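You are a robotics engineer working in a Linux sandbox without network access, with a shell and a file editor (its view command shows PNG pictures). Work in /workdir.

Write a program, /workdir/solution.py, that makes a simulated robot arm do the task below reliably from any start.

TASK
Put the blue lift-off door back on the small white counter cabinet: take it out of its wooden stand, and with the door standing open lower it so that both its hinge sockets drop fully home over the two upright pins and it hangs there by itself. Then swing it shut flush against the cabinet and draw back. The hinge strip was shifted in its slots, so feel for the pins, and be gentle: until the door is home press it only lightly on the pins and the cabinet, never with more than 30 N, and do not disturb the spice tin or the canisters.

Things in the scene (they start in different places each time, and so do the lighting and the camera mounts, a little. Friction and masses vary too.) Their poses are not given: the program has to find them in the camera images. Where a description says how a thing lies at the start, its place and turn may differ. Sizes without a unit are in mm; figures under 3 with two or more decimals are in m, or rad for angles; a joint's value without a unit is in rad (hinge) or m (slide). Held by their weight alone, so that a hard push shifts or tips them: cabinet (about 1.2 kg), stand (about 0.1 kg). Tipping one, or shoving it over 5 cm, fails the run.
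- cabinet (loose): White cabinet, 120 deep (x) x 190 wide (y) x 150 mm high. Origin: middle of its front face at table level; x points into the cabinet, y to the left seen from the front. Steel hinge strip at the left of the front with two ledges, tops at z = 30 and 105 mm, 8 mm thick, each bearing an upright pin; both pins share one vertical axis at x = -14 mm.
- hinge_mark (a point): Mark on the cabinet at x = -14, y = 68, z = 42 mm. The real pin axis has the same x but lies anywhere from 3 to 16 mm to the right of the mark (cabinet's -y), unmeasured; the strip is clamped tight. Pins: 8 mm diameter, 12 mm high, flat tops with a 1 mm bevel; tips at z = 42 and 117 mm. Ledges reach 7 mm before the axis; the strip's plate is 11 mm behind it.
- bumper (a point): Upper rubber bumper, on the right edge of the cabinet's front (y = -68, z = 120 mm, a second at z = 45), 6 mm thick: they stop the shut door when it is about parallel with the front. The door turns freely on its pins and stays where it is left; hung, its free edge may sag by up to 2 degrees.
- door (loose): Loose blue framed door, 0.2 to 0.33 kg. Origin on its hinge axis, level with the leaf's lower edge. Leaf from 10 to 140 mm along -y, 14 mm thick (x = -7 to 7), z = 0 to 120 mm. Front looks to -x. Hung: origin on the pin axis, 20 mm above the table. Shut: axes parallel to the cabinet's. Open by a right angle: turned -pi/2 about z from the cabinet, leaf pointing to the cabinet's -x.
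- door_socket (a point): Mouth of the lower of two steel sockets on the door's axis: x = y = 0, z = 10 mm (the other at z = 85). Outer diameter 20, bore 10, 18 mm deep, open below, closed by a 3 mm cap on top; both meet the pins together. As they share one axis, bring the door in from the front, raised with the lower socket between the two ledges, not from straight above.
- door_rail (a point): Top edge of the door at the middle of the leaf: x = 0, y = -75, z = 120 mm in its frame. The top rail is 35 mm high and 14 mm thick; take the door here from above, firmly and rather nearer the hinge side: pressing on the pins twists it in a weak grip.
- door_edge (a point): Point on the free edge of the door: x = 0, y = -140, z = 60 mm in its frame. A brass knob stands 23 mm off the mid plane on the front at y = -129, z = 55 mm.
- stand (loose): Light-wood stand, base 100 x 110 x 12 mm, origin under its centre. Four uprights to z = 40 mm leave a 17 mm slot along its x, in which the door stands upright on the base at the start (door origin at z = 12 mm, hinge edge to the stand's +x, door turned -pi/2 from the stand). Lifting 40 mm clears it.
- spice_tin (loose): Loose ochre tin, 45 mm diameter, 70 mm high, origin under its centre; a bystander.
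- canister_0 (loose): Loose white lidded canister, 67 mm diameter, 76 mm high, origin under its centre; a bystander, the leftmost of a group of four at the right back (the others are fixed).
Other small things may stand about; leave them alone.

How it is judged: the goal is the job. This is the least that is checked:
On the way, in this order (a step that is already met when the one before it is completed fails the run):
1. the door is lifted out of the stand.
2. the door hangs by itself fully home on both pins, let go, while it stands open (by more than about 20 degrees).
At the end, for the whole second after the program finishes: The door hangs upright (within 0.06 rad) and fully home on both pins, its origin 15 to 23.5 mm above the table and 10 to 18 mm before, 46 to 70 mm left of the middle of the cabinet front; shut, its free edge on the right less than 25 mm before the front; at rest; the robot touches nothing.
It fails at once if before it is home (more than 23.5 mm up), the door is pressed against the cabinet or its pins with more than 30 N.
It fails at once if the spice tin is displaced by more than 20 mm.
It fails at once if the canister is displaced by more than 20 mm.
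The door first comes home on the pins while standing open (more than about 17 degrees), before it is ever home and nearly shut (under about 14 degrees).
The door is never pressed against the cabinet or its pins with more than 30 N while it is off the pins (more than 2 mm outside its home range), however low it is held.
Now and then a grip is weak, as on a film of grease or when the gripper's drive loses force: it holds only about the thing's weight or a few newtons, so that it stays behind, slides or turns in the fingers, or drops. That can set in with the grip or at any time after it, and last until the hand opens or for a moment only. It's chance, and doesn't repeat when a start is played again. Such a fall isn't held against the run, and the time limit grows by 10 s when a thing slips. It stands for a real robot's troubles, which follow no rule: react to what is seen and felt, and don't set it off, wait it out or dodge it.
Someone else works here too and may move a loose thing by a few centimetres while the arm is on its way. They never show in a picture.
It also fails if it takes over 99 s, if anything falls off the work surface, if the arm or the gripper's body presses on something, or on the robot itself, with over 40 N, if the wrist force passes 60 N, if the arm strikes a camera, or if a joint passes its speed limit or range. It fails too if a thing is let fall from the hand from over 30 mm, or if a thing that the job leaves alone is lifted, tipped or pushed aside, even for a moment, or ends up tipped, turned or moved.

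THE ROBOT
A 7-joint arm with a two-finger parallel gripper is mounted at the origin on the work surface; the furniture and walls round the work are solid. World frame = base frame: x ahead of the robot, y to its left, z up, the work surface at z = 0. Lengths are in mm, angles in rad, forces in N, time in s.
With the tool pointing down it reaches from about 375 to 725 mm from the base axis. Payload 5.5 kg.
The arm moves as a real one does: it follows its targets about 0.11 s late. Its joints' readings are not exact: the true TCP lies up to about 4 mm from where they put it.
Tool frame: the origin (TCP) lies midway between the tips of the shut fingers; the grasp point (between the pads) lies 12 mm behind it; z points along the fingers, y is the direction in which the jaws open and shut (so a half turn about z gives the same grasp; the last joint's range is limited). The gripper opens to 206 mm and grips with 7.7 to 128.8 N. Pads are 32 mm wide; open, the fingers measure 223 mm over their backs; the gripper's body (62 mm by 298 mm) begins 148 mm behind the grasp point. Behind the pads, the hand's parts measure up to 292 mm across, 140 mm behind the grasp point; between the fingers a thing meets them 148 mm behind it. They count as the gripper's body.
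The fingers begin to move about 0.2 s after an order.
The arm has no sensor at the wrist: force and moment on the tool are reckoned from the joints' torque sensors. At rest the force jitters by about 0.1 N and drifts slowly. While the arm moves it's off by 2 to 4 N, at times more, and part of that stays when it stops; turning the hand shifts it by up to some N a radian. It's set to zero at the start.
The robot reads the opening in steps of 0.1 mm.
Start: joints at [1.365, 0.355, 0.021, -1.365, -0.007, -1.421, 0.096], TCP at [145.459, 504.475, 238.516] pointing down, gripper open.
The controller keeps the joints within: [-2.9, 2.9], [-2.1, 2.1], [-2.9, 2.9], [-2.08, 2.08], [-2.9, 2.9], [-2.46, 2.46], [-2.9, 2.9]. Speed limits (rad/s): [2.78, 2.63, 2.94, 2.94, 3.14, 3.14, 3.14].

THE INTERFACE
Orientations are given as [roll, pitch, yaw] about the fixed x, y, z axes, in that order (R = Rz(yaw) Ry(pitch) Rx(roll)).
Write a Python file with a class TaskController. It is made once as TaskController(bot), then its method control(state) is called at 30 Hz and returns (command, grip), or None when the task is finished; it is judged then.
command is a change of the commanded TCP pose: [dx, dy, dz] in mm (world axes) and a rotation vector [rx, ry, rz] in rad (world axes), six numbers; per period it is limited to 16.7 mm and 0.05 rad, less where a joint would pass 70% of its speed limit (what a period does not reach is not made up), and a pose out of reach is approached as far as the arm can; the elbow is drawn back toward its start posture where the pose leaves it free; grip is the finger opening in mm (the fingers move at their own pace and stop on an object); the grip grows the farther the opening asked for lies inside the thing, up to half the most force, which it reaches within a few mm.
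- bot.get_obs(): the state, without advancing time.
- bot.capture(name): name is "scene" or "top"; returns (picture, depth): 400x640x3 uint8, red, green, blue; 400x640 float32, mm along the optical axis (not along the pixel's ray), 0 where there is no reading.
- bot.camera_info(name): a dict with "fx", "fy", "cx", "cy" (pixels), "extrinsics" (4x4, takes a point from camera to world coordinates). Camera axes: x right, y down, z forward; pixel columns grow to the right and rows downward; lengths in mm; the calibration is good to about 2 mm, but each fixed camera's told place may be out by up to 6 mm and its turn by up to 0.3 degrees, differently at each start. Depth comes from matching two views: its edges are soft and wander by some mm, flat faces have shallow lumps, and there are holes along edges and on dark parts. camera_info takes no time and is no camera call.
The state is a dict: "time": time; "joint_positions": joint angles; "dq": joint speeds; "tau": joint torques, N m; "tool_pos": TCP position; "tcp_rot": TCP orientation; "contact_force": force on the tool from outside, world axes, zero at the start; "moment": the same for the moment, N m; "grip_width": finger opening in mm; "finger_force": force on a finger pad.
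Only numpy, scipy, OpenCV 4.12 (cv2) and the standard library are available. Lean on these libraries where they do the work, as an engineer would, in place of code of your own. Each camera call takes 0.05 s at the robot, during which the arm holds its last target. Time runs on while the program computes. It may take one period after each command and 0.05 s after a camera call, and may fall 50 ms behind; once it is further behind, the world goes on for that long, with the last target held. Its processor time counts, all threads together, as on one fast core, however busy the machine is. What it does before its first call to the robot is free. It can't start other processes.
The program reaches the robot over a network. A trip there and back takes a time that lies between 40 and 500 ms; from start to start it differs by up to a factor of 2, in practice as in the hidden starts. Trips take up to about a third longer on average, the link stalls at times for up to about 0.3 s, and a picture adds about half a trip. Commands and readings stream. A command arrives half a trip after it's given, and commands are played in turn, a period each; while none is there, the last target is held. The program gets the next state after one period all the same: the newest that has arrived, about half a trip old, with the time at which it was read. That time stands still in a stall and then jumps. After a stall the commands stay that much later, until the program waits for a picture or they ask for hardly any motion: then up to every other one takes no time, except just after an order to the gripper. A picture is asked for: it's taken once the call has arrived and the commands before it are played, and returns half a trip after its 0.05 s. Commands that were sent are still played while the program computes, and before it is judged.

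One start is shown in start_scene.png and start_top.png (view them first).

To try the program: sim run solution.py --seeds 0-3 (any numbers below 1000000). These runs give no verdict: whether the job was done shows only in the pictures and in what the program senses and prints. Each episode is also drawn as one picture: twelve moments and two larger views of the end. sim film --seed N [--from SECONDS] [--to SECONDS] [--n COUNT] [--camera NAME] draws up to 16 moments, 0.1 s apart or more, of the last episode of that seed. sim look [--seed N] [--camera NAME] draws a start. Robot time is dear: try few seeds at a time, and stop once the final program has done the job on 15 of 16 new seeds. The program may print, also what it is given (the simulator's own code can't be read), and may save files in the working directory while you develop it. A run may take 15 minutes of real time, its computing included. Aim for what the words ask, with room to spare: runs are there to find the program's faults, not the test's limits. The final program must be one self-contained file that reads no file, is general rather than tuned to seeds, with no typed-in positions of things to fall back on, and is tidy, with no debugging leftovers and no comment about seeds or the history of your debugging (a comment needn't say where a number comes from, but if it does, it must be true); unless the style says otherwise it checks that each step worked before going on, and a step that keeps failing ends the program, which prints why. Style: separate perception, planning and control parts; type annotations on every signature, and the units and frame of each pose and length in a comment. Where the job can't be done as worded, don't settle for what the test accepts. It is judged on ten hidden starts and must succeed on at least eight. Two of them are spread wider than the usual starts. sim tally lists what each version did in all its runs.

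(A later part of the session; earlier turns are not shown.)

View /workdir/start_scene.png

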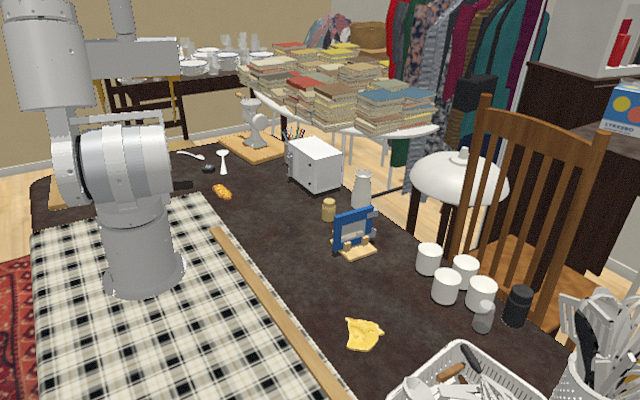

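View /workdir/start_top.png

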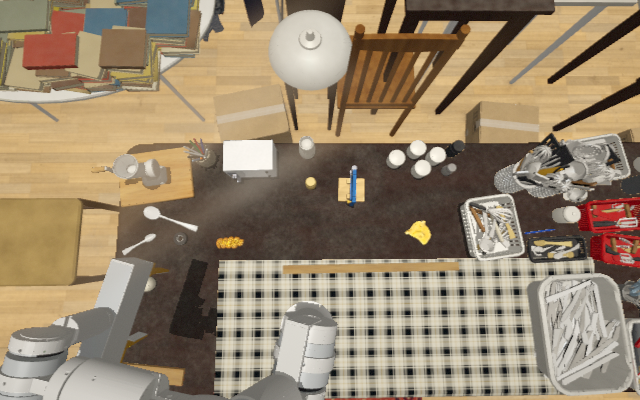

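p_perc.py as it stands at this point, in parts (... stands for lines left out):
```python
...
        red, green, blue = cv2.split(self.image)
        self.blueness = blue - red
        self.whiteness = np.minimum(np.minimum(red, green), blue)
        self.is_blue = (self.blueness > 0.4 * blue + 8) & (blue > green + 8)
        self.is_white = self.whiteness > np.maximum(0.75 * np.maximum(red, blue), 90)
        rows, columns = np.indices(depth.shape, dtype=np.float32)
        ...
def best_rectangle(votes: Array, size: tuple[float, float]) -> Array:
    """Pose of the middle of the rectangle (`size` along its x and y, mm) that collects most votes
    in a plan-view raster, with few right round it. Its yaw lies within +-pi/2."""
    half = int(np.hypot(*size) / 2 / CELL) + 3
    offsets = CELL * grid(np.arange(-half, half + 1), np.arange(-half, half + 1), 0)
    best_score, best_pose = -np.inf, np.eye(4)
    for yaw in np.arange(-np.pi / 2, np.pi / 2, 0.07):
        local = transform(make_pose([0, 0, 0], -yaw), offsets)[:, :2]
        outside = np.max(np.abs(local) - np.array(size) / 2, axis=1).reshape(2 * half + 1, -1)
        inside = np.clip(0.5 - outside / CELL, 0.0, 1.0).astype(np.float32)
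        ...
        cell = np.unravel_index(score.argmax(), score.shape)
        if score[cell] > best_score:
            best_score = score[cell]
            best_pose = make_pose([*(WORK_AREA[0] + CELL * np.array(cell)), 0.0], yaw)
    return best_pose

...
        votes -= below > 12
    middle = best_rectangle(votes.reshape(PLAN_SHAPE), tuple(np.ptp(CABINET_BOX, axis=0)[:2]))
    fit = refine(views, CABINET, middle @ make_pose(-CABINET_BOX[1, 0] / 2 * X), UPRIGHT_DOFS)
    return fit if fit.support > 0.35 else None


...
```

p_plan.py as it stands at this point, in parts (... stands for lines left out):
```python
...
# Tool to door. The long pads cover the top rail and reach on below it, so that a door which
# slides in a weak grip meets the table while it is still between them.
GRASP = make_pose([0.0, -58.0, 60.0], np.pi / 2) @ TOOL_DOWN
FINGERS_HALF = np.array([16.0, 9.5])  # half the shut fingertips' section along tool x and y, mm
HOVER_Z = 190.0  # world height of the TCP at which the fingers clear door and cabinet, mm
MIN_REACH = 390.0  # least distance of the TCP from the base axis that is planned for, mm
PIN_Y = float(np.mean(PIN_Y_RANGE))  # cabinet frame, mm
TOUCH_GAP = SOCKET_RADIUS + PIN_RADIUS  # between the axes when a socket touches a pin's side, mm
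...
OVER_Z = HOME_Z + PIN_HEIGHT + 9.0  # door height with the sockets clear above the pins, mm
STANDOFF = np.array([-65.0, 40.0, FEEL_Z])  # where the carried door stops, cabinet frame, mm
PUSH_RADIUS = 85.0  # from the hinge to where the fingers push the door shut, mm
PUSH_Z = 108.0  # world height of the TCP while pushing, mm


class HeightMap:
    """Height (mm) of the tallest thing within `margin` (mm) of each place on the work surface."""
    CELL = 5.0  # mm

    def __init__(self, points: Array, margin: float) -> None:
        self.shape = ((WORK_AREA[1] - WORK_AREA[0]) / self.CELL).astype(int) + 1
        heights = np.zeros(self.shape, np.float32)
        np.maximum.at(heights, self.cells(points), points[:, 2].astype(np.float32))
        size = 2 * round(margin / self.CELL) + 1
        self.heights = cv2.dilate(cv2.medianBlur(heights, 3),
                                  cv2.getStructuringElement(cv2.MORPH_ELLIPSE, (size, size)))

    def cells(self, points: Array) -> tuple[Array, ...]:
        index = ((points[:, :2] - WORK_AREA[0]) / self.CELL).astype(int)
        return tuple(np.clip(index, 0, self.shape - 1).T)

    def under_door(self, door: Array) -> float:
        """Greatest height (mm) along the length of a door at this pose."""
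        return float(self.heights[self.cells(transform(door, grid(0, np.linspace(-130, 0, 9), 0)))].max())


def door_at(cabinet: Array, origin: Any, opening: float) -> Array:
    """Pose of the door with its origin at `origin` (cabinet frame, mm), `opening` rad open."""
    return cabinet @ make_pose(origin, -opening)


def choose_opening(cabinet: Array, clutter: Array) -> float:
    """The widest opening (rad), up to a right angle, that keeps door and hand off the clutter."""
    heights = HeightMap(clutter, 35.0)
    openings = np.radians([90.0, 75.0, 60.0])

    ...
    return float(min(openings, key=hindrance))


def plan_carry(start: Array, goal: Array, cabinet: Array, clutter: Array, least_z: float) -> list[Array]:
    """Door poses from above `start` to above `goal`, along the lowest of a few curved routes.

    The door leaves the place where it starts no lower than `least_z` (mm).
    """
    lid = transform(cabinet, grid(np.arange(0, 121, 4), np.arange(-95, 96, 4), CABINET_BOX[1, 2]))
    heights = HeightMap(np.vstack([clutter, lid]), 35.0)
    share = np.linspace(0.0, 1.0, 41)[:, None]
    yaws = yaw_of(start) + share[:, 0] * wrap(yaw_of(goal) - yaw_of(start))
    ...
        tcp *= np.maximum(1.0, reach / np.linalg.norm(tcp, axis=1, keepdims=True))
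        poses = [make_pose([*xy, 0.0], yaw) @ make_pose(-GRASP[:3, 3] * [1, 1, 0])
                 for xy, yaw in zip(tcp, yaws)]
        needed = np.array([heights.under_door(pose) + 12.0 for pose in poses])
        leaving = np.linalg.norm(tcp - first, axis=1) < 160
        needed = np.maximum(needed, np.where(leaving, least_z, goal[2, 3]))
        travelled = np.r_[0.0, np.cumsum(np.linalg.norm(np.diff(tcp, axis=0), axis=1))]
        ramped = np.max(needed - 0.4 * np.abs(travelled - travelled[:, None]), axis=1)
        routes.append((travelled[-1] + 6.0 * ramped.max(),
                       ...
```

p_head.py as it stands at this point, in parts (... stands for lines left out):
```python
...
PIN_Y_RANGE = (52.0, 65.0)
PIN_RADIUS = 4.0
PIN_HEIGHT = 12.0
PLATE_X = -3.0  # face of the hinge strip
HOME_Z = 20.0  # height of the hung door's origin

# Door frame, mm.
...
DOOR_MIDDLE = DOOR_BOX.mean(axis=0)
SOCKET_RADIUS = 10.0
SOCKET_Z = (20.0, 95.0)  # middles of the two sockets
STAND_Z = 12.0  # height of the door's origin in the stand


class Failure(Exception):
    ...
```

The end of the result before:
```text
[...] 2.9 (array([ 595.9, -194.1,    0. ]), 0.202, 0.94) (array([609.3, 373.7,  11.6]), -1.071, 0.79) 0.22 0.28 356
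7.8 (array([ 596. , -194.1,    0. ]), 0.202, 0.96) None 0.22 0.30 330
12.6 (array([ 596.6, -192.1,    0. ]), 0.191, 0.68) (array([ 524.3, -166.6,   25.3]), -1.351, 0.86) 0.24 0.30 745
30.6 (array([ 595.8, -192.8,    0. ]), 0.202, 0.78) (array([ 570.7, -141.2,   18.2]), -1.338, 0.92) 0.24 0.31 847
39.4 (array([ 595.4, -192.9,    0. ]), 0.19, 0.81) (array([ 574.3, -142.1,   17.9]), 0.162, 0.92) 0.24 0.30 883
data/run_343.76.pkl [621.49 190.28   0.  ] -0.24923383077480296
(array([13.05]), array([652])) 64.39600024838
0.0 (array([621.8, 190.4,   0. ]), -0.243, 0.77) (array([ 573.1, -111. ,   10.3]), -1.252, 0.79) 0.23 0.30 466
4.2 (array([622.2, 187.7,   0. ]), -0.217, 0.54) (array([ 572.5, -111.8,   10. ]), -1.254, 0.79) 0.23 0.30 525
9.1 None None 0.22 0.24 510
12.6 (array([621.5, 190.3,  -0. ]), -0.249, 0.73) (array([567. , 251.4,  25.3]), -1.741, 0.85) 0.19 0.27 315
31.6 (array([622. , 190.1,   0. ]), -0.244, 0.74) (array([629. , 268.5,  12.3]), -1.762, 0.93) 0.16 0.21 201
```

```bash
cd /workdir; python3 - <<'E'
s=open('p_perc.py').read()
s=s.replace("0.4 * blue + 8","0.25 * blue + 8").replace("fit.support > 0.35 else","fit.support > 0.45 else")
s=s.replace('''    half = int(np.hypot(*size) / 2 / CELL) + 3
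''','''    half = int(np.hypot(*size) / 2 / CELL) + 3
    column, row, columns, rows = cv2.boundingRect((votes > 0).astype(np.uint8))
    corner = np.maximum(np.array([row, column]) - half, 0)
    votes = votes[corner[0]:row + rows + half, corner[1]:column + columns + half]
''').replace("CELL * np.array(cell)","CELL * (corner + cell)")
open('p_perc.py','w').write(s)

s=open('p_plan.py').read()
a=s.index('class HeightMap');b=s.index('def door_at')
s=s[:a]+'''class HeightMap:
    """Height (mm) of the tallest of some world points near each place on the work surface."""

    def __init__(self, points: Array, margin: float = 35.0) -> None:
        heights = np.zeros(PLAN_SHAPE, np.float32)
        np.maximum.at(heights, cells_of(points), points[:, 2].astype(np.float32))
        size = 2 * round(margin / CELL) + 1  # cells; `margin` (mm) is what counts as near
        self.heights = cv2.dilate(cv2.medianBlur(heights, 3),
                                  cv2.getStructuringElement(cv2.MORPH_ELLIPSE, (size, size)))

    def under_door(self, door: Array) -> float:
        """Greatest height (mm) along the length of a door at this pose."""
        length = transform(door, grid(0, np.linspace(DOOR_BOX[0, 1], 0, 9), 0))
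        return float(self.heights[cells_of(length)].max())


def stand_points(door: Array) -> Array:
    """World points (mm) that cover the uprights of the stand in which this door stands."""
    return transform(door, grid(np.arange(-16, 17, 4), np.arange(-130, -20, 4), STAND_TOP - STAND_Z))


'''+s[b:]
s=s.replace("HeightMap(clutter, 35.0)","HeightMap(clutter)").replace("lid]), 35.0)","lid]))")
s=s.replace(''', least_z: float) -> list[Array]:
    """Door poses from above `start` to above `goal`, along the lowest of a few curved routes.

    The door leaves the place where it starts no lower than `least_z` (mm).
    """''',''') -> list[Array]:
    """Door poses from above `start` to above `goal`, along a short, low route past the clutter."""''')
s=s.replace('''        needed = np.array([heights.under_door(pose) + 12.0 for pose in poses])
        leaving = np.linalg.norm(tcp - first, axis=1) < 160
        needed = np.maximum(needed, np.where(leaving, least_z, goal[2, 3]))
''','''        needed = np.maximum([heights.under_door(pose) + 12.0 for pose in poses], goal[2, 3])
''')
s=s.replace("[16.0, 9.5]","[18.0, 11.0]").replace("half the shut fingertips' section","half the shut fingers' section")
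s=s.replace('''def door_at(''','''def door_in(tool: Array) -> Array:
    """Pose of a door that sits as it should in the hand at pose `tool`."""
    return tool @ np.linalg.inv(GRASP)


def hinge_in(frame: Array, door: Array) -> Array:
    """The door's origin in `frame` (mm), with x and y taken midway between its sockets."""
    height = np.mean(SOCKET_Z) * Z
    return transform(np.linalg.inv(frame) @ door, height) - height


def door_at(''')
s=s.replace('''"""Pose of the door with its origin''','''"""Pose of the door with its origin''')
open('p_plan.py','w').write(s)
s=open('p_head.py').read()
s=s.replace("PLATE_X = -3.0  # face of the hinge strip\n","").replace("STAND_Z = 12.0  # height of the door's origin in the stand\n","""
# Heights above the work surface, mm.
STAND_Z = 12.0  # the door's origin in the stand
STAND_TOP = 40.0  # the stand's uprights
""")
open('p_head.py','w').write(s)

s=open('p_ctl.py').read()
s=s.replace('''        self.zero = np.zeros(3)
''','''        self.zero = np.zeros(3)  # the raw force that counts as none, world axes, N
        self.firm_width: Optional[float] = None  # opening (mm) of a grip that is being watched
''')
s=s.replace('''    def wait(self''','''    def follow_drift(self) -> None:
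        """Let the zero follow the slow drift of the reading; a contact builds up much faster."""
        self.zero += 0.06 * self.force

    @property
    def holding(self) -> bool:
        return self.opening == 0.0 and self.state["grip_width"] > 5.0

    def watch_grip(self) -> None:
        """Fail if the watched grip has gone slack or the thing has shifted between the pads."""
        if self.firm_width is not None and (abs(self.state["grip_width"] - self.firm_width) > 0.25
                                            or self.state["finger_force"] < FIRM_FORCE):
            self.firm_width = None
            raise Failure(f"the grip gave way (opening {self.state['grip_width']:.1f} mm, "
                          f"{self.state['finger_force']:.0f} N)")

    def wait(self''')
s=s.replace('''            if guard is not None and guard():
''','''            self.watch_grip()
            if guard is not None and guard():
''')
s=s.replace('''        self.tare()
        if not (yield from self.creep(direction, distance, speed,
                                      lambda: -self.force @ direction > TOUCH_FORCE)):
''','''        self.tare()

        def touching() -> bool:
            self.watch_grip()
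            self.follow_drift()
            return bool(-self.force @ direction > TOUCH_FORCE)

        if not (yield from self.creep(direction, distance, speed, touching)):
''')
s=s.replace('''    def set_fingers(''','''    def lower(self, distance: float, speed: float, steer: Callable[[], Array]) -> Steps[bool]:
        """Go down by up to `distance` (mm), adding the level step (world, mm) that `steer` asks
        for each period. Returns True, with the load eased, if something pressed back."""
        self.tare()

        def pressed() -> bool:
            if abs(self.force[2]) < 2.0:
                self.zero[2] += 0.04 * self.force[2]
            self.target = shifted(self.target, steer())
            return bool(self.force[2] > PRESS_FORCE)

        if not (yield from self.creep(-Z, distance, speed, pressed)):
            return False
        height = self.pose[2, 3]
        for lift in (2.5, 0.3):  # mm; the first, larger one gets the joints moving back at once
            self.target = shifted(self.target, (height + lift - self.target[2, 3]) * Z)
            yield from self.wait(0.25)
        return True

    def set_fingers(''')
s=s.replace("PRESS_FORCE = 6.0  # upward force that ends a lowering, N","PRESS_FORCE = 5.0  # upward force that ends a lowering, N\nFIRM_FORCE = 30.0  # least finger force of a sound grip, N")
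s=s.replace("TOUCH_FORCE = 1.3","TOUCH_FORCE = 1.1")
a=s.index('class Job:');b=s.index('class TaskController')
s=s[:a]+'''class Job:
    """The task, step by step. Each step checks its result and raises Failure otherwise.

    Cameras and arm disagree by some mm. `cabinet`, `door` and `clutter` are where the cameras put
    things; adding `eye_offset` gives where the arm's own readings put them.
    """

    def __init__(self, cameras: Cameras, arm: Arm) -> None:
        self.cameras = cameras
        self.arm = arm
        self.cabinet = np.eye(4)  # pose, as last seen
        self.door = np.eye(4)  # pose, as last seen
        self.clutter = np.empty((0, 3))  # world points, mm
        self.stand = np.empty((0, 3))  # world points on the stand's uprights, mm
        self.eye_offset = np.zeros(3)  # world axes, mm
        self.opening = np.pi / 2  # how far the door stands open, rad
        self.pin = np.array([PIN_X, PIN_Y])  # the pins' axis, cabinet xy, mm
        self.feel_z = FEEL_Z  # height of the door's origin while feeling for the pins, mm
        self.park = np.eye(4)  # tool pose from which the arm hides nothing

    def say(self, text: str) -> None:
        print(f"{self.arm.state['time']:5.1f} s: {text}")

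    def run(self) -> Steps[None]:
        self.park = self.arm.target.copy()
        try:
            yield from self.persist(self.first_look, 3)
            yield from self.persist(self.hang_door, 5, self.recover)
            yield from self.persist(self.shut_door, 3)
            self.say("done: the door hangs on its pins, shut")
        except Failure as failure:
            self.say(f"giving up: {failure}")
        yield from self.arm.wait(0.3)

    def persist(self, step: Callable[[], Steps[None]], tries: int,
                recovery: Optional[Callable[[], Steps[None]]] = None) -> Steps[None]:
        """Do `step`, up to `tries` times, with `recovery` before each new try."""
        for attempt in range(tries):
            try:
                if attempt > 0 and recovery is not None:
                    yield from recovery()
                return (yield from step())
            except Failure as failure:
                self.say(f"{step.__name__}, try {attempt + 1}: {failure}")
                yield from self.arm.wait(0.4)
        raise Failure(f"{step.__name__} failed {tries} times")

    @property
    def frame(self) -> Array:
        """Pose of the cabinet by the arm's readings."""
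        return shifted(self.cabinet, self.eye_offset)

    def tool_at(self, origin: Any) -> Array:
        """Tool pose that holds the open door's origin at `origin` (cabinet frame, mm)."""
        return door_at(self.frame, origin, self.opening) @ GRASP

    # ---- looking

    def first_look(self) -> Steps[None]:
        self.cameras.calibrate()
        yield from self.survey()

    def survey(self) -> Steps[None]:
        """Find the cabinet, the door and the clutter while the arm is out of the way."""
        views = self.cameras.look("top", "scene")
        cabinet, door = find_cabinet(views), find_standing_door(views)
        if cabinet is None or door is None:
            raise Failure("cannot find the cabinet" if cabinet is None
                          else "cannot find the door standing upright")
        self.cabinet, self.door = cabinet.pose, door.pose
        self.clutter = find_clutter(views, self.cabinet, self.door)
        yield

    def update_cabinet(self, views: list[View]) -> None:
        """Follow the cabinet if someone has moved it; keep its last pose if it is hidden."""
        fit = find_cabinet(views)
        if fit is not None and np.linalg.norm((fit.pose - self.cabinet)[:3, 3]) < 120.0:
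            self.cabinet = fit.pose

    def look_at_hand(self) -> list[View]:
        """See where the door is between the fingers."""
        views = self.cameras.look("scene")
        fit = find_held_door(views, shifted(door_in(self.arm.pose), -self.eye_offset))
        if fit is None:
            raise Failure("cannot see the door between the fingers")
        self.door = fit.pose
        return views

    def check_hold(self) -> Array:
        """Fail unless the door, as last seen, sits as it should in the hand. Returns the level
        offset (world axes, mm) from where it was seen to where the arm has it."""
        expected = door_in(self.arm.pose)
        offset = transform(expected, DOOR_MIDDLE) - transform(self.door, DOOR_MIDDLE)
        turn = tilt_of(np.linalg.inv(expected) @ self.door)
        self.say(f"hold off {offset.round(1)} turn {turn:.3f} w {self.arm.state['grip_width']:.2f}")  # DEV
        if turn > 0.035 or abs(offset[2]) > 5.5 or np.linalg.norm(offset - self.eye_offset) > 14.0:
            raise Failure(f"the door has slid {offset[2]:.0f} mm and turned {turn:.2f} rad in the hand")
        return offset * [1, 1, 0]

    def take_bearings(self) -> None:
        """Check the hold, and place the cabinet relative to the held door in one picture."""
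        views = self.look_at_hand()
        self.update_cabinet(views)
        self.eye_offset = self.check_hold()
        self.clutter = np.vstack([self.clutter, find_clutter(views, self.cabinet, self.door)])

    def is_home(self) -> bool:
        """Whether the door, as last seen, stands upright and down on the pins."""
        origin = hinge_in(self.cabinet, self.door)
        return bool(np.linalg.norm(origin[:2] - self.pin) < 10.0
                    and abs(origin[2] - HOME_Z) < 6.0 and tilt_of(self.door) < 0.08)

    # ---- hanging the door

    def hang_door(self) -> Steps[None]:
        if not self.arm.holding:
            yield from self.reach_door()
            yield from self.close_on_door()
        yield from self.carry_door()
        yield from self.feel_for_pins()
        yield from self.lower_onto_pins()
        yield from self.let_go()

    def reach_door(self) -> Steps[None]:
        """Bring the open fingers down astride the standing door, following it if it is moved."""
        arm = self.arm
        arm.opening = 50.0
        for _ in range(4):
            above = shifted(self.door, self.eye_offset) @ GRASP
            above[2, 3] = HOVER_Z
            yield from arm.move_freely([above], 350.0, 10.0)
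            yield from arm.settle(4.0)
            views = self.cameras.look("top", "scene")
            fit = find_standing_door(views, yaw_of(self.door))
            if fit is None:
                continue
            moved = np.linalg.norm(((fit.pose - self.door) @ GRASP)[:2, 3])
            fit.pose[2, 3] = ground_under(fit.pose[2, 3])
            self.door = refine(views, DOOR, fit.pose, UPRIGHT_DOFS).pose
            if moved < 8.0:
                break
        else:
            raise Failure("cannot get over the door")
        if self.door[2, 3] == STAND_Z:
            self.stand = stand_points(self.door)
        grasp = shifted(self.door, self.eye_offset) @ GRASP
        yield from arm.move_freely([shifted(grasp, 90.0 * Z), grasp], 130.0, 5.0)

    def close_on_door(self) -> Steps[None]:
        """Close the fingers, slowly enough not to knock the door, and then grip it firmly."""
        arm = self.arm
        yield from arm.settle()
        arm.opening = min(arm.opening, 32.0)
        yield from arm.set_fingers(0.0, 28.0)
        if abs(arm.state["grip_width"] - np.ptp(DOOR_BOX[:, 0])) > 3.0:
            raise Failure("the fingers did not close on the door's rail")
        if arm.state["finger_force"] < FIRM_FORCE:
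            raise Failure(f"the grip is weak ({arm.state['finger_force']:.0f} N)")
        arm.firm_width = arm.state["grip_width"]

    def carry_door(self) -> Steps[None]:
        """Lift the door, see that it came along, and take it to the front of the cabinet."""
        arm = self.arm
        start = door_in(arm.target)
        clear_z = max(HeightMap(self.stand).under_door(start), start[2, 3]) + 12.0
        yield from arm.move_freely([shifted(arm.target, (clear_z - start[2, 3]) * Z)], 70.0, 6.0)
        yield from arm.settle(2.0)
        self.take_bearings()
        clutter = np.vstack([self.clutter, self.stand])
        self.opening = choose_opening(self.cabinet, clutter)
        goal = self.tool_at(STANDOFF)
        route = plan_carry(door_in(arm.target), door_in(goal), self.frame, clutter)
        self.say(f"opening {self.opening:.2f} route z {[int(p[2,3]) for p in route[::4]]}")  # DEV
        yield from arm.move_freely([route[0] @ GRASP], 120.0, 6.0)
        yield from arm.move_freely([door @ GRASP for door in route[1:]] + [goal], 280.0, 7.0)
        yield from arm.settle()
        self.take_bearings()

    def feel_for_pins(self) -> Steps[None]:
        """Find the pins' axis by touching them with the sockets from the right and the front."""
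        arm, height = self.arm, self.feel_z
        inward, left = self.cabinet[:3, 0], self.cabinet[:3, 1]
        lane_x, start_y = PIN_X - 4.5, PIN_Y_RANGE[0] - TOUCH_GAP - 5.0
        yield from arm.move_freely([self.tool_at([lane_x - 8.0, start_y, height])], 70.0)
        yield from arm.move_freely([self.tool_at([lane_x, start_y, height])], 15.0)
        yield from arm.settle()
        contact = yield from arm.touch(left, np.ptp(PIN_Y_RANGE) + 14.0)
        if contact is None:
            self.feel_z = FEEL_Z - 2.5
            raise Failure("felt no pin from the side")
        side = hinge_in(self.frame, door_in(contact))
        front_x = PIN_X - TOUCH_GAP - 7.0
        yield from arm.move_freely([self.tool_at([front_x, side[1] - 3.0, height]),
                                    self.tool_at([front_x, side[1] + TOUCH_GAP - 1.0, height])], 40.0)
        yield from arm.settle()
        contact = yield from arm.touch(inward, 14.0)
        if contact is None:
            raise Failure("felt no pin from the front")
        self.pin = pin_between(side, hinge_in(self.frame, door_in(contact)))
        self.say(f"felt the pins at x = {self.pin[0]:.1f}, y = {self.pin[1]:.1f} mm on the cabinet")
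        yield from arm.move_freely([self.tool_at([self.pin[0] - TOUCH_GAP - 4.0, self.pin[1], OVER_Z])], 40.0)
        yield from arm.settle(2.5)
        self.look_at_hand()
        self.check_hold()

    def lower_onto_pins(self) -> Steps[None]:
        """Lower the sockets over the pins, giving way sideways, until the door is down."""
        arm = self.arm
        hinge_lever = -GRASP[1, 3] / 1000.0 * door_in(arm.target)[:3, 1]  # TCP to hinge, world, m

        def steer() -> Array:
            origin = hinge_in(self.frame, door_in(arm.pose))
            if origin[2] > HOME_Z + PIN_HEIGHT + 3.0:
                arm.zero[:2] += 0.15 * arm.force[:2]
                return 0.02 * self.cabinet[:3, :2] @ (aim - origin[:2])
            side = arm.force * [1, 1, 0] - max(arm.force[2], 0.0) * hinge_lever / LEVER
            return 0.025 * side * (1.0 - 0.7 / max(np.linalg.norm(side), 0.7))

        for aim in self.pin + np.array([[0.0, 0.0], [-0.5, 1.6], [-0.5, -1.6]]):
            yield from arm.move_freely([self.tool_at([*aim, OVER_Z])], 30.0)
            yield from arm.settle()
            hit = yield from arm.lower(OVER_Z - HOME_Z + 5.0, 4.5, steer)
            self.look_at_hand()
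            self.say(f"lowered {hit} {hinge_in(self.frame, door_in(arm.pose)).round(1)} seen {hinge_in(self.cabinet, self.door).round(1)} {tilt_of(self.door):.3f}")  # DEV
            if door_in(arm.pose)[2, 3] < HOME_Z + PIN_HEIGHT / 2 and self.is_home():
                return
            self.check_hold()
            yield from arm.move([shifted(arm.target, 6.0 * Z)], 30.0)
            yield from arm.settle()
        raise Failure("the sockets would not go over the pins")

    def let_go(self) -> Steps[None]:
        """Loosen the fingers, see that the door hangs by itself, and take them off it."""
        arm = self.arm
        arm.firm_width = None
        yield from arm.set_fingers(CAGE_OPENING)
        self.look_at_hand()
        self.say(f"loose {hinge_in(self.cabinet, self.door).round(1)} {tilt_of(self.door):.3f}")  # DEV
        if not self.is_home():
            yield from arm.set_fingers(0.0)
            raise Failure("the door does not hang by itself")
        self.say("the door hangs on the pins")
        yield from arm.set_fingers(36.0)

    # ---- when hanging fails

    def recover(self) -> Steps[None]:
        """Get the door standing on firm ground and freshly gripped, or else look for it anew."""
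        arm = self.arm
        arm.firm_width = None
        if arm.holding:
            yield from self.back_away()
            yield from self.regrip()
            return
        yield from arm.set_fingers(50.0)
        above = shifted(arm.target, (self.park[2, 3] - arm.target[2, 3]) * Z)
        yield from arm.move([above], 200.0)
        yield from arm.move_freely([self.park], 400.0, 10.0)
        yield from self.survey()

    def back_away(self) -> Steps[None]:
        """Take the held door off the pins and away from the cabinet, if it is there."""
        arm = self.arm
        x, y, z = hinge_in(self.frame, door_in(arm.target))
        if x < STANDOFF[0] + 10.0 or x > 0.0 or abs(y - PIN_Y) > 45.0:
            return
        if np.linalg.norm([x, y] - self.pin) < 6.0:
            z = OVER_Z
            yield from arm.move_freely([self.tool_at([x, y, z])], 20.0, 6.0)
            yield from arm.settle(2.0)
        yield from arm.move_freely([self.tool_at([STANDOFF[0], y, z])], 40.0, 5.0)

    def regrip(self) -> Steps[None]:
        """Set the door down where it is, let it settle between the loosened fingers, grip it anew."""
        arm = self.arm
        yield from arm.settle(2.0)
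        self.look_at_hand()
        seen = shifted(self.door, self.eye_offset)
        ground = STAND_Z if HeightMap(self.stand, 5.0).under_door(self.door) > 0 else 0.0
        lowest = transform(seen, DOOR.corners())[:, 2].min()
        self.say(f"regrip ground {ground} lowest {lowest:.1f} tilt {tilt_of(seen):.2f} z {door_in(arm.pose)[2,3]:.1f}")  # DEV
        room = door_in(arm.target)[2, 3] - ground
        free_fall = np.clip(lowest - ground - 6.0, 0.0, max(room, 0.0))
        yield from arm.move_freely([shifted(arm.target, -free_fall * Z)], 30.0)
        if lowest > ground + 3.0:
            yield from arm.lower(np.clip(room - free_fall, 0.0, 10.0), 6.0, lambda: np.zeros(3))
        yield from arm.set_fingers(CAGE_OPENING)
        self.look_at_hand()
        self.say(f"settled {self.door[:3,3].round(1)} tilt {tilt_of(self.door):.3f}")  # DEV
        door = shifted(self.door, self.eye_offset)
        if tilt_of(door) < 0.05:
            middle = transform(door, DOOR_MIDDLE)
            door = make_pose([*middle[:2], ground_under(middle[2] - DOOR_MIDDLE[2])],
                             yaw_of(door)) @ make_pose(-DOOR_MIDDLE * [1, 1, 0])
        along = door_in(arm.target)[:3, 0]  # the fingers stay in the door's plane
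        door = shifted(door, along * (along @ (door_in(arm.target) - door)[:3, 3]))
        yield from arm.move_freely([door @ GRASP], 60.0)
        yield from self.close_on_door()

    # ---- shutting the door

    def see_opening(self, *cameras: str) -> None:
        """See how far the hung door stands open."""
        views = self.cameras.look(*cameras)
        self.update_cabinet(views)
        hinge = door_at(self.cabinet, [*self.pin, HOME_Z], 0.0)
        fits = [refine(views, DOOR, hinge @ make_pose([0, 0, 0], -self.opening), UPRIGHT_DOFS)]
        if fits[0].support < 0.6:
            fits.append(find_standing_door(views, yaw_of(hinge) - np.pi / 4) or fits[0])
        best = max(fits, key=lambda fit: fit.support)
        self.door, self.opening = best.pose, wrap(yaw_of(hinge) - yaw_of(best.pose))
        self.say(f"seen {hinge_in(self.cabinet, self.door).round(1)} opening {self.opening:.3f} sup {best.support:.2f}")  # DEV
        if best.support < 0.4 or np.linalg.norm(hinge_in(self.cabinet, self.door)[:2] - self.pin) > 15.0:
            raise Failure("cannot see the door on its pins")

    def shut_door(self) -> Steps[None]:
        """Push the door round with the shut fingers until it meets the bumpers, and draw back."""
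        arm = self.arm
        yield from arm.move([shifted(arm.target, (CLEAR_Z - arm.target[2, 3]) * Z)], 150.0)
        arm.opening = 0.0
        yield from arm.settle(4.0)
        self.see_opening("scene")
        hinge = door_at(self.frame, [*self.pin, HOME_Z], 0.0)
        start = pusher_at(hinge, max(self.opening, NEARLY_SHUT), 18.0)
        yield from arm.move_freely([shifted(start, (CLEAR_Z - PUSH_Z) * Z)], 150.0)
        yield from arm.move_freely([start], 150.0)
        swing = np.linspace(max(self.opening, NEARLY_SHUT), NEARLY_SHUT, 16)
        yield from arm.move_freely([pusher_at(hinge, opening, 0.0) for opening in swing], 70.0)
        yield from arm.settle(2.0)
        contact = yield from arm.touch(hinge[:3, 0], PUSH_RADIUS * NEARLY_SHUT + 12.0, 6.0)
        self.say(f"shut {None if contact is None else (np.linalg.inv(pusher_at(hinge,0,0)) @ contact)[:3,3].round(1)}")  # DEV
        back = pusher_at(hinge, 0.0, 45.0)
        yield from arm.move([back, shifted(back, 130.0 * Z)], 200.0)
        yield from arm.settle(4.0)
        self.opening = 0.0
        self.see_opening("top", "scene")
        if contact is None or self.opening > 0.06:
            raise Failure(f"the door is not against its bumpers, {self.opening:.2f} rad open")


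'''+s[b:]
s=s.replace('''        self.job = Job(Cameras(bot), self.arm)
        self.steps = self.job.run()
        self.sent: Optional[Array] = None  # tool pose that the commands so far add up to
''','''        self.job = Job(Cameras(bot), self.arm)
        self.steps = self.job.run()
''')
s=s.replace('''            self.target = self.pose.copy()
            raise Failure(f"the arm stopped''','''            self.target = self.pose.copy()  # DEV: resync must not be sent
            raise Failure(f"the arm stopped''')
open('p_ctl.py','w').write(s)
s=open('p_plan.py').read()
s=s.replace("MIN_REACH =","""CLEAR_Z = 165.0  # world height of the TCP at which the fingers pass over the hung door, mm
CAGE_OPENING = 21.0  # finger opening that frees the door but keeps it from falling over, mm
MIN_REACH =""",1).replace("PUSH_Z = 108","NEARLY_SHUT = 0.17  # opening from which the door is pushed by feel, rad\nPUSH_Z = 108")
s=s.replace('''def door_in(''','''def ground_under(height: float) -> float:
    """Height (mm) of what a standing door seen at `height` rests on: the work surface, the stand's
    base or something else."""
    ground = min((0.0, STAND_Z), key=lambda level: abs(level - height))
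    return ground if height < STAND_Z + 8.0 else height


def door_in(''')
open('p_plan.py','w').write(s)
E
sh mk.sh; python3 t5.py | head -30; sim run dev.py --seeds 3-8
```

```text
data/run_329.81.pkl [511.42 281.44   0.  ] -0.18137651768820753
(array([13.05]), array([620])) 64.38722922321176
0.0 (array([494.8, 290.1,   0. ]), -0.182, 0.9) (array([643.1, -89.2,  12.8]), -1.467, 0.79) 0.15 0.13 680
4.4 (array([494.9, 290.4,   0. ]), -0.18, 0.9) (array([643.1, -89.5,  12.3]), -1.471, 0.78) 0.14 0.14 676
9.3 (array([494.9, 290.4,   0. ]), -0.18, 0.89) (array([644.7, -85.6,  24.1]), -1.437, 0.72) 0.16 0.11 581
14.4 (array([511.4, 281.4,   0. ]), -0.182, 0.88) (array([434.5, 343.4,  27.6]), -1.728, 0.83) 0.12 0.10 531
31.1 (array([511.6, 281.6,   0. ]), -0.183, 0.86) (array([509. , 343.8,  18.1]), -1.673, 0.91) 0.12 0.11 602
40.6 (array([511.2, 281.5,   0. ]), -0.178, 0.78) (array([487.8, 207. ,   8.3]), 2.947, 0.88) 0.16 0.14 308
data/run_343.53.pkl [ 595.96 -194.06    0.  ] 0.20174602720519277
(array([13.05]), array([655])) 62.80322564765811
0.0 (array([ 596., -194.,    0.]), 0.202, 0.96) (array([608.9, 373.1,  12.3]), -1.069, 0.81) 0.18 0.09 404
2.9 (array([ 595.9, -194.1,    0. ]), 0.202, 0.94) (array([609.3, 373.7,  11.6]), -1.071, 0.79) 0.14 0.09 388
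7.8 (array([ 596. , -194.1,    0. ]), 0.202, 0.96) (array([607.2, 378.8,  25. ]), -1.036, 0.81) 0.18 0.11 348
12.6 (array([ 596.6, -192.1,    0. ]), 0.191, 0.68) (array([ 524.3, -166.6,   25.3]), -1.351, 0.86) 0.17 0.08 770
30.6 (array([ 595.8, -192.8,    0. ]), 0.202, 0.78) (array([ 570.7, -141.2,   18.2]), -1.338, 0.92) 0.14 0.13 902
39.4 (array([ 595.4, -192.9,    0. ]), 0.19, 0.81) (array([ 574.3, -142.1,   17.9]), 0.162, 0.92) 0.15 0.12 938
data/run_343.76.pkl [621.49 190.28   0.  ] -0.24923383077480296
(array([13.05]), array([652])) 64.39600024838
0.0 (array([621.8, 190.4,   0. ]), -0.243, 0.77) (array([ 572.2, -112.3,   11.4]), -1.251, 0.79) 0.12 0.11 649
4.2 (array([622.2, 187.7,   0. ]), -0.217, 0.54) (array([ 572.3, -112.2,   10.3]), -1.254, 0.78) 0.16 0.17 649
9.1 None None 0.20 0.10 559
12.6 (array([621.5, 190.3,  -0. ]), -0.249, 0.73) (array([566.4, 250.4,  26. ]), -1.737, 0.85) 0.17 0.12 547
31.6 (array([622. , 190.1,   0. ]), -0.244, 0.74) (array([624. , 258.4,  17.7]), -1.757, 0.92) 0.17 0.12 611
seed 3: ran (57.5 s, 1.8 s of it while the program computed)
  peaks (forces smoothed over 0.04 s; joint_speed as a share of its limit): {'wrist_N': 10.86, 'joint_speed': 0.3}; upsets: ['cabinet was moved 25 mm at 11.5 s']
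  printed:
    key 345.06
      9.5 s: hold off [-1.3 -2.1  1.1] turn 0.003 w 13.05
      9.5 s: opening 1.57 route z [26, 26, 26, 26, 26, 26, 26, 26, 26, 26, 26]
     13.2 s: hold off [-4.5 -2.7  1. ] turn 0.001 w 13.05
     22.4 s: felt the pins at x = -13.0, y = 57.9 mm on the cabinet
     23.2 s: hold off [-3.4 -2.1  0.5] turn 0.014 w 13.05
     30.1 s: lowered True [-12.6  57.2  20.4] seen [-13.2  56.   19.7] 0.006
     30.9 s: loose [-13.1  56.4  20.6] 0.032
     30.9 s: the door hangs on the pins
     32.6 s: seen [-16.   57.8  20. ] opening 1.532 sup 0.83
     38.7 s: shut [-12.6  -5.7  -0.5]
     40.2 s: seen [-12.1  56.7  17. ] opening 0.238 sup 0.78
     40.2 s: shut_door, try 1: the door is not against its bumpers, 0.24 rad open
     42.4 s: seen [-14.7  53.6  20. ] opening 0.242 sup 0.70
     46.0 s: shut [-12.9  -6.1  -1.7]
     47.5 s: seen [-12.6  55.2  17.3] opening 0.232 sup 0.76
     47.5 s: shut_door, try 2: the door is not against its bumpers, 0.23 rad open
     49.6 s: seen [-13.9  53.3  20. ] opening 0.240 sup 0.71
     53.2 s: shut [-13.   -6.   -1.4]
     54.8 s: seen [-12.8  54.7  17.4] opening 0.226 sup 0.77
     54.8 s: shut_door, try 3: the door is not against its bumpers, 0.23 rad open
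     55.8 s: giving up: shut_door failed 3 times
seed 4: ran (56.16 s, 1.57 s of it while the program computed)
  peaks (forces smoothed over 0.04 s; joint_speed as a share of its limit): {'wrist_N': 12.3, 'joint_speed': 0.31}
  printed:
    key 345.72
     10.7 s: hold off [-1.7  0.3 -0.1] turn 0.019 w 13.05
     10.7 s: opening 1.57 route z [26, 26, 26, 26, 26, 26, 26, 26, 26, 26, 26]
     15.2 s: hold off [ 1.9 -2.5  0.3] turn 0.018 w 13.05
     23.9 s: felt the pins at x = -13.9, y = 54.4 mm on the cabinet
     24.8 s: hold off [ 1.4 -2.7  0.7] turn 0.007 w 13.05
     31.8 s: lowered True [-13.4  55.   20.1] seen [-12.4  55.5  20.2] 0.010
     32.3 s: loose [-13.   53.6  21.2] 0.032
     32.3 s: the door hangs on the pins
     34.3 s: seen [-14.3  55.5  20. ] opening 1.516 sup 0.87
     39.5 s: shut_door, try 1: met something on the way, force [-2.9  4.1 -1. ] N
     41.0 s: seen [-10.6  60.6  15.3] opening 0.261 sup 0.75
     44.6 s: shut [-14.1  -6.2  -0.2]
     46.2 s: seen [-4.7 73.5  6.3] opening 0.252 sup 0.70
     46.2 s: shut_door, try 2: cannot see the door on its pins
     48.4 s: seen [-13.   51.4  20. ] opening 0.259 sup 0.86
     51.9 s: shut [-13.9  -6.7  -0.3]
     53.4 s: seen [-13.1  52.6  20. ] opening 0.257 sup 0.87
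     53.4 s: shut_door, try 3: the door is not against its bumpers, 0.26 rad open
     54.4 s: giving up: shut_door failed 3 times
seed 5: ran (61.95 s, 2.03 s of it while the program computed)
  peaks (forces smoothed over 0.04 s; joint_speed as a share of its limit): {'wrist_N': 9.68, 'joint_speed': 0.24}
  printed:
    key 320.14
      9.6 s: hold off [0.2 0.5 0.2] turn 0.003 w 13.05
      9.6 s: opening 1.57 route z [26, 26, 26, 26, 26, 26, 26, 26, 26, 26, 26]
     13.8 s: hold off [-4.9  1.4  0.3] turn 0.003 w 13.05
     22.2 s: felt the pins at x = -12.5, y = 51.6 mm on the cabinet
     23.0 s: hold off [-4.1  0.3  1.4] turn 0.004 w 13.05
     29.8 s: lowered True [-11.7  51.8  20.5] seen [-11.7  52.3  19.4] 0.002
     30.6 s: loose [-13.1  51.   21.1] 0.033
     30.6 s: the door hangs on the pins
     32.6 s: seen [-14.8  53.1  20. ] opening 1.528 sup 0.81
     42.4 s: shut None
     44.1 s: seen [-4.  62.1  8.2] opening 0.267 sup 0.83
     44.1 s: shut_door, try 1: the door is not against its bumpers, 0.27 rad open
     46.3 s: seen [-13.2  50.1  20. ] opening 0.280 sup 0.81
     50.2 s: shut [-14.   -5.4  -1.2]
     51.7 s: seen [-3.1 62.9  7.7] opening 0.267 sup 0.83
     51.7 s: shut_door, try 2: the door is not against its bumpers, 0.27 rad open
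     53.8 s: seen [-13.5  49.7  20. ] opening 0.277 sup 0.76
     57.7 s: shut [-13.8  -5.4  -1.2]
     59.3 s: seen [-2.5 62.6  6.9] opening 0.267 sup 0.84
     59.3 s: shut_door, try 3: the door is not against its bumpers, 0.27 rad open
     60.2 s: giving up: shut_door failed 3 times
seed 6: ran (48.19 s, 1.32 s of it while the program computed)
  peaks (forces smoothed over 0.04 s; joint_speed as a share of its limit): {'wrist_N': 14.73, 'joint_speed': 0.34}
  printed:
    key 327.92
     10.1 s: hold off [-2.3 -2.1  1.7] turn 0.008 w 13.05
     10.1 s: opening 1.57 route z [26, 28, 28, 26, 26, 26, 26, 26, 26, 26, 26]
     14.1 s: hold off [ 0.2 -4.   0.5] turn 0.010 w 13.05
     22.8 s: felt the pins at x = -13.4, y = 49.9 mm on the cabinet
     23.6 s: hold off [ 1.8 -3.6 -0.6] turn 0.000 w 13.05
     30.7 s: lowered True [-12.6  49.9  20. ] seen [-13.6  49.5  20.9] 0.019
     31.2 s: loose [-14.4  49.7  20.7] 0.042
     31.2 s: the door hangs on the pins
     32.9 s: seen [-15.8  51.   20. ] opening 1.511 sup 0.86
     37.9 s: shut_door, try 1: met something on the way, force [-3.7  2.4  0.6] N
     39.2 s: seen [-0.  70.6  5.6] opening 0.287 sup 0.62
     39.2 s: shut_door, try 2: cannot see the door on its pins
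     40.4 s: seen [-13.1  45.4  20. ] opening 0.288 sup 0.79
     43.9 s: shut [-14.5  -6.   -0.6]
     45.5 s: seen [-14.3  40.5  21.5] opening 0.295 sup 0.81
     45.5 s: shut_door, try 3: the door is not against its bumpers, 0.29 rad open
     46.5 s: giving up: shut_door failed 3 times
seed 7: ran (54.45 s, 1.76 s of it while the program computed)
  peaks (forces smoothed over 0.04 s; joint_speed as a share of its limit): {'wrist_N': 14.96, 'joint_speed': 0.2}
  printed:
    key 344.85
      9.0 s: hold off [ 0.9  1.8 -0.1] turn 0.014 w 13.05
      9.0 s: opening 1.57 route z [26, 26, 26, 26, 26, 26, 26, 26, 26, 26, 26]
     12.8 s: hold off [-0.9  0.2  2.1] turn 0.004 w 13.05
     23.0 s: felt the pins at x = -12.6, y = 60.9 mm on the cabinet
     23.8 s: hold off [0.3 1.9 0.6] turn 0.003 w 13.05
     30.7 s: lowered True [-12.4  60.8  20.3] seen [-13.   58.9  19.6] 0.003
     31.5 s: loose [-13.5  58.6  19.8] 0.028
     31.5 s: the door hangs on the pins
     33.5 s: seen [-15.3  58.3  20. ] opening 1.519 sup 0.83
     38.4 s: shut_door, try 1: met something on the way, force [-2.4  3.2 -0.9] N
     39.8 s: seen [-10.2  65.1  12.8] opening 0.258 sup 0.73
     42.8 s: shut [-15.5  -5.6   0.4]
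     44.6 s: seen [-8.5 66.7 11.8] opening 0.261 sup 0.69
     44.6 s: shut_door, try 2: the door is not against its bumpers, 0.26 rad open
     47.0 s: seen [-13.8  56.4  20. ] opening 0.259 sup 0.81
     50.3 s: shut [-15.   -5.1   0. ]
     51.8 s: seen [-14.1  55.6  20. ] opening 0.261 sup 0.77
     51.8 s: shut_door, try 3: the door is not against its bumpers, 0.26 rad open
     52.8 s: giving up: shut_door failed 3 times
seed 8: ran (47.33 s, 0.97 s of it while the program computed)
  peaks (forces smoothed over 0.04 s; joint_speed as a share of its limit): {'wrist_N': 15.02, 'joint_speed': 0.52}; upsets: ['cabinet was moved 16 mm at 13.4 s']
  printed:
    key 319.01
     10.9 s: hold off [-1.8 -1.3  1.8] turn 0.010 w 13.05
     10.9 s: opening 1.57 route z [52, 52, 52, 40, 26, 26, 26, 26, 26, 26, 26]
     15.0 s: hold off [-0.9  0.4  0.1] turn 0.021 w 13.05
     25.6 s: felt the pins at x = -12.8, y = 60.9 mm on the cabinet
     26.7 s: hold off [ 0.8 -0.1  0.4] turn 0.003 w 13.05
     33.6 s: lowered True [-12.3  61.1  20.3] seen [-14.4  60.6  21.4] 0.013
     34.1 s: loose [-14.2  61.4  20.9] 0.034
     34.1 s: the door hangs on the pins
     35.8 s: seen [-16.3  62.1  20. ] opening 1.510 sup 0.92
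     43.5 s: shut [-4.3 -5.8 -0.1]
     45.1 s: seen [-13.1  60.3  20. ] opening 0.020 sup 0.90
     45.1 s: done: the door hangs on its pins, shut
seed 3 drawn, picture: /workdir/pics/film_14_3.png
seed 4 drawn, picture: /workdir/pics/film_14_4.png
seed 5 drawn, picture: /workdir/pics/film_14_5.png
seed 6 drawn, picture: /workdir/pics/film_14_6.png
seed 7 drawn, picture: /workdir/pics/film_14_7.png
seed 8 drawn, picture: /workdir/pics/film_14_8.png
6 run
```

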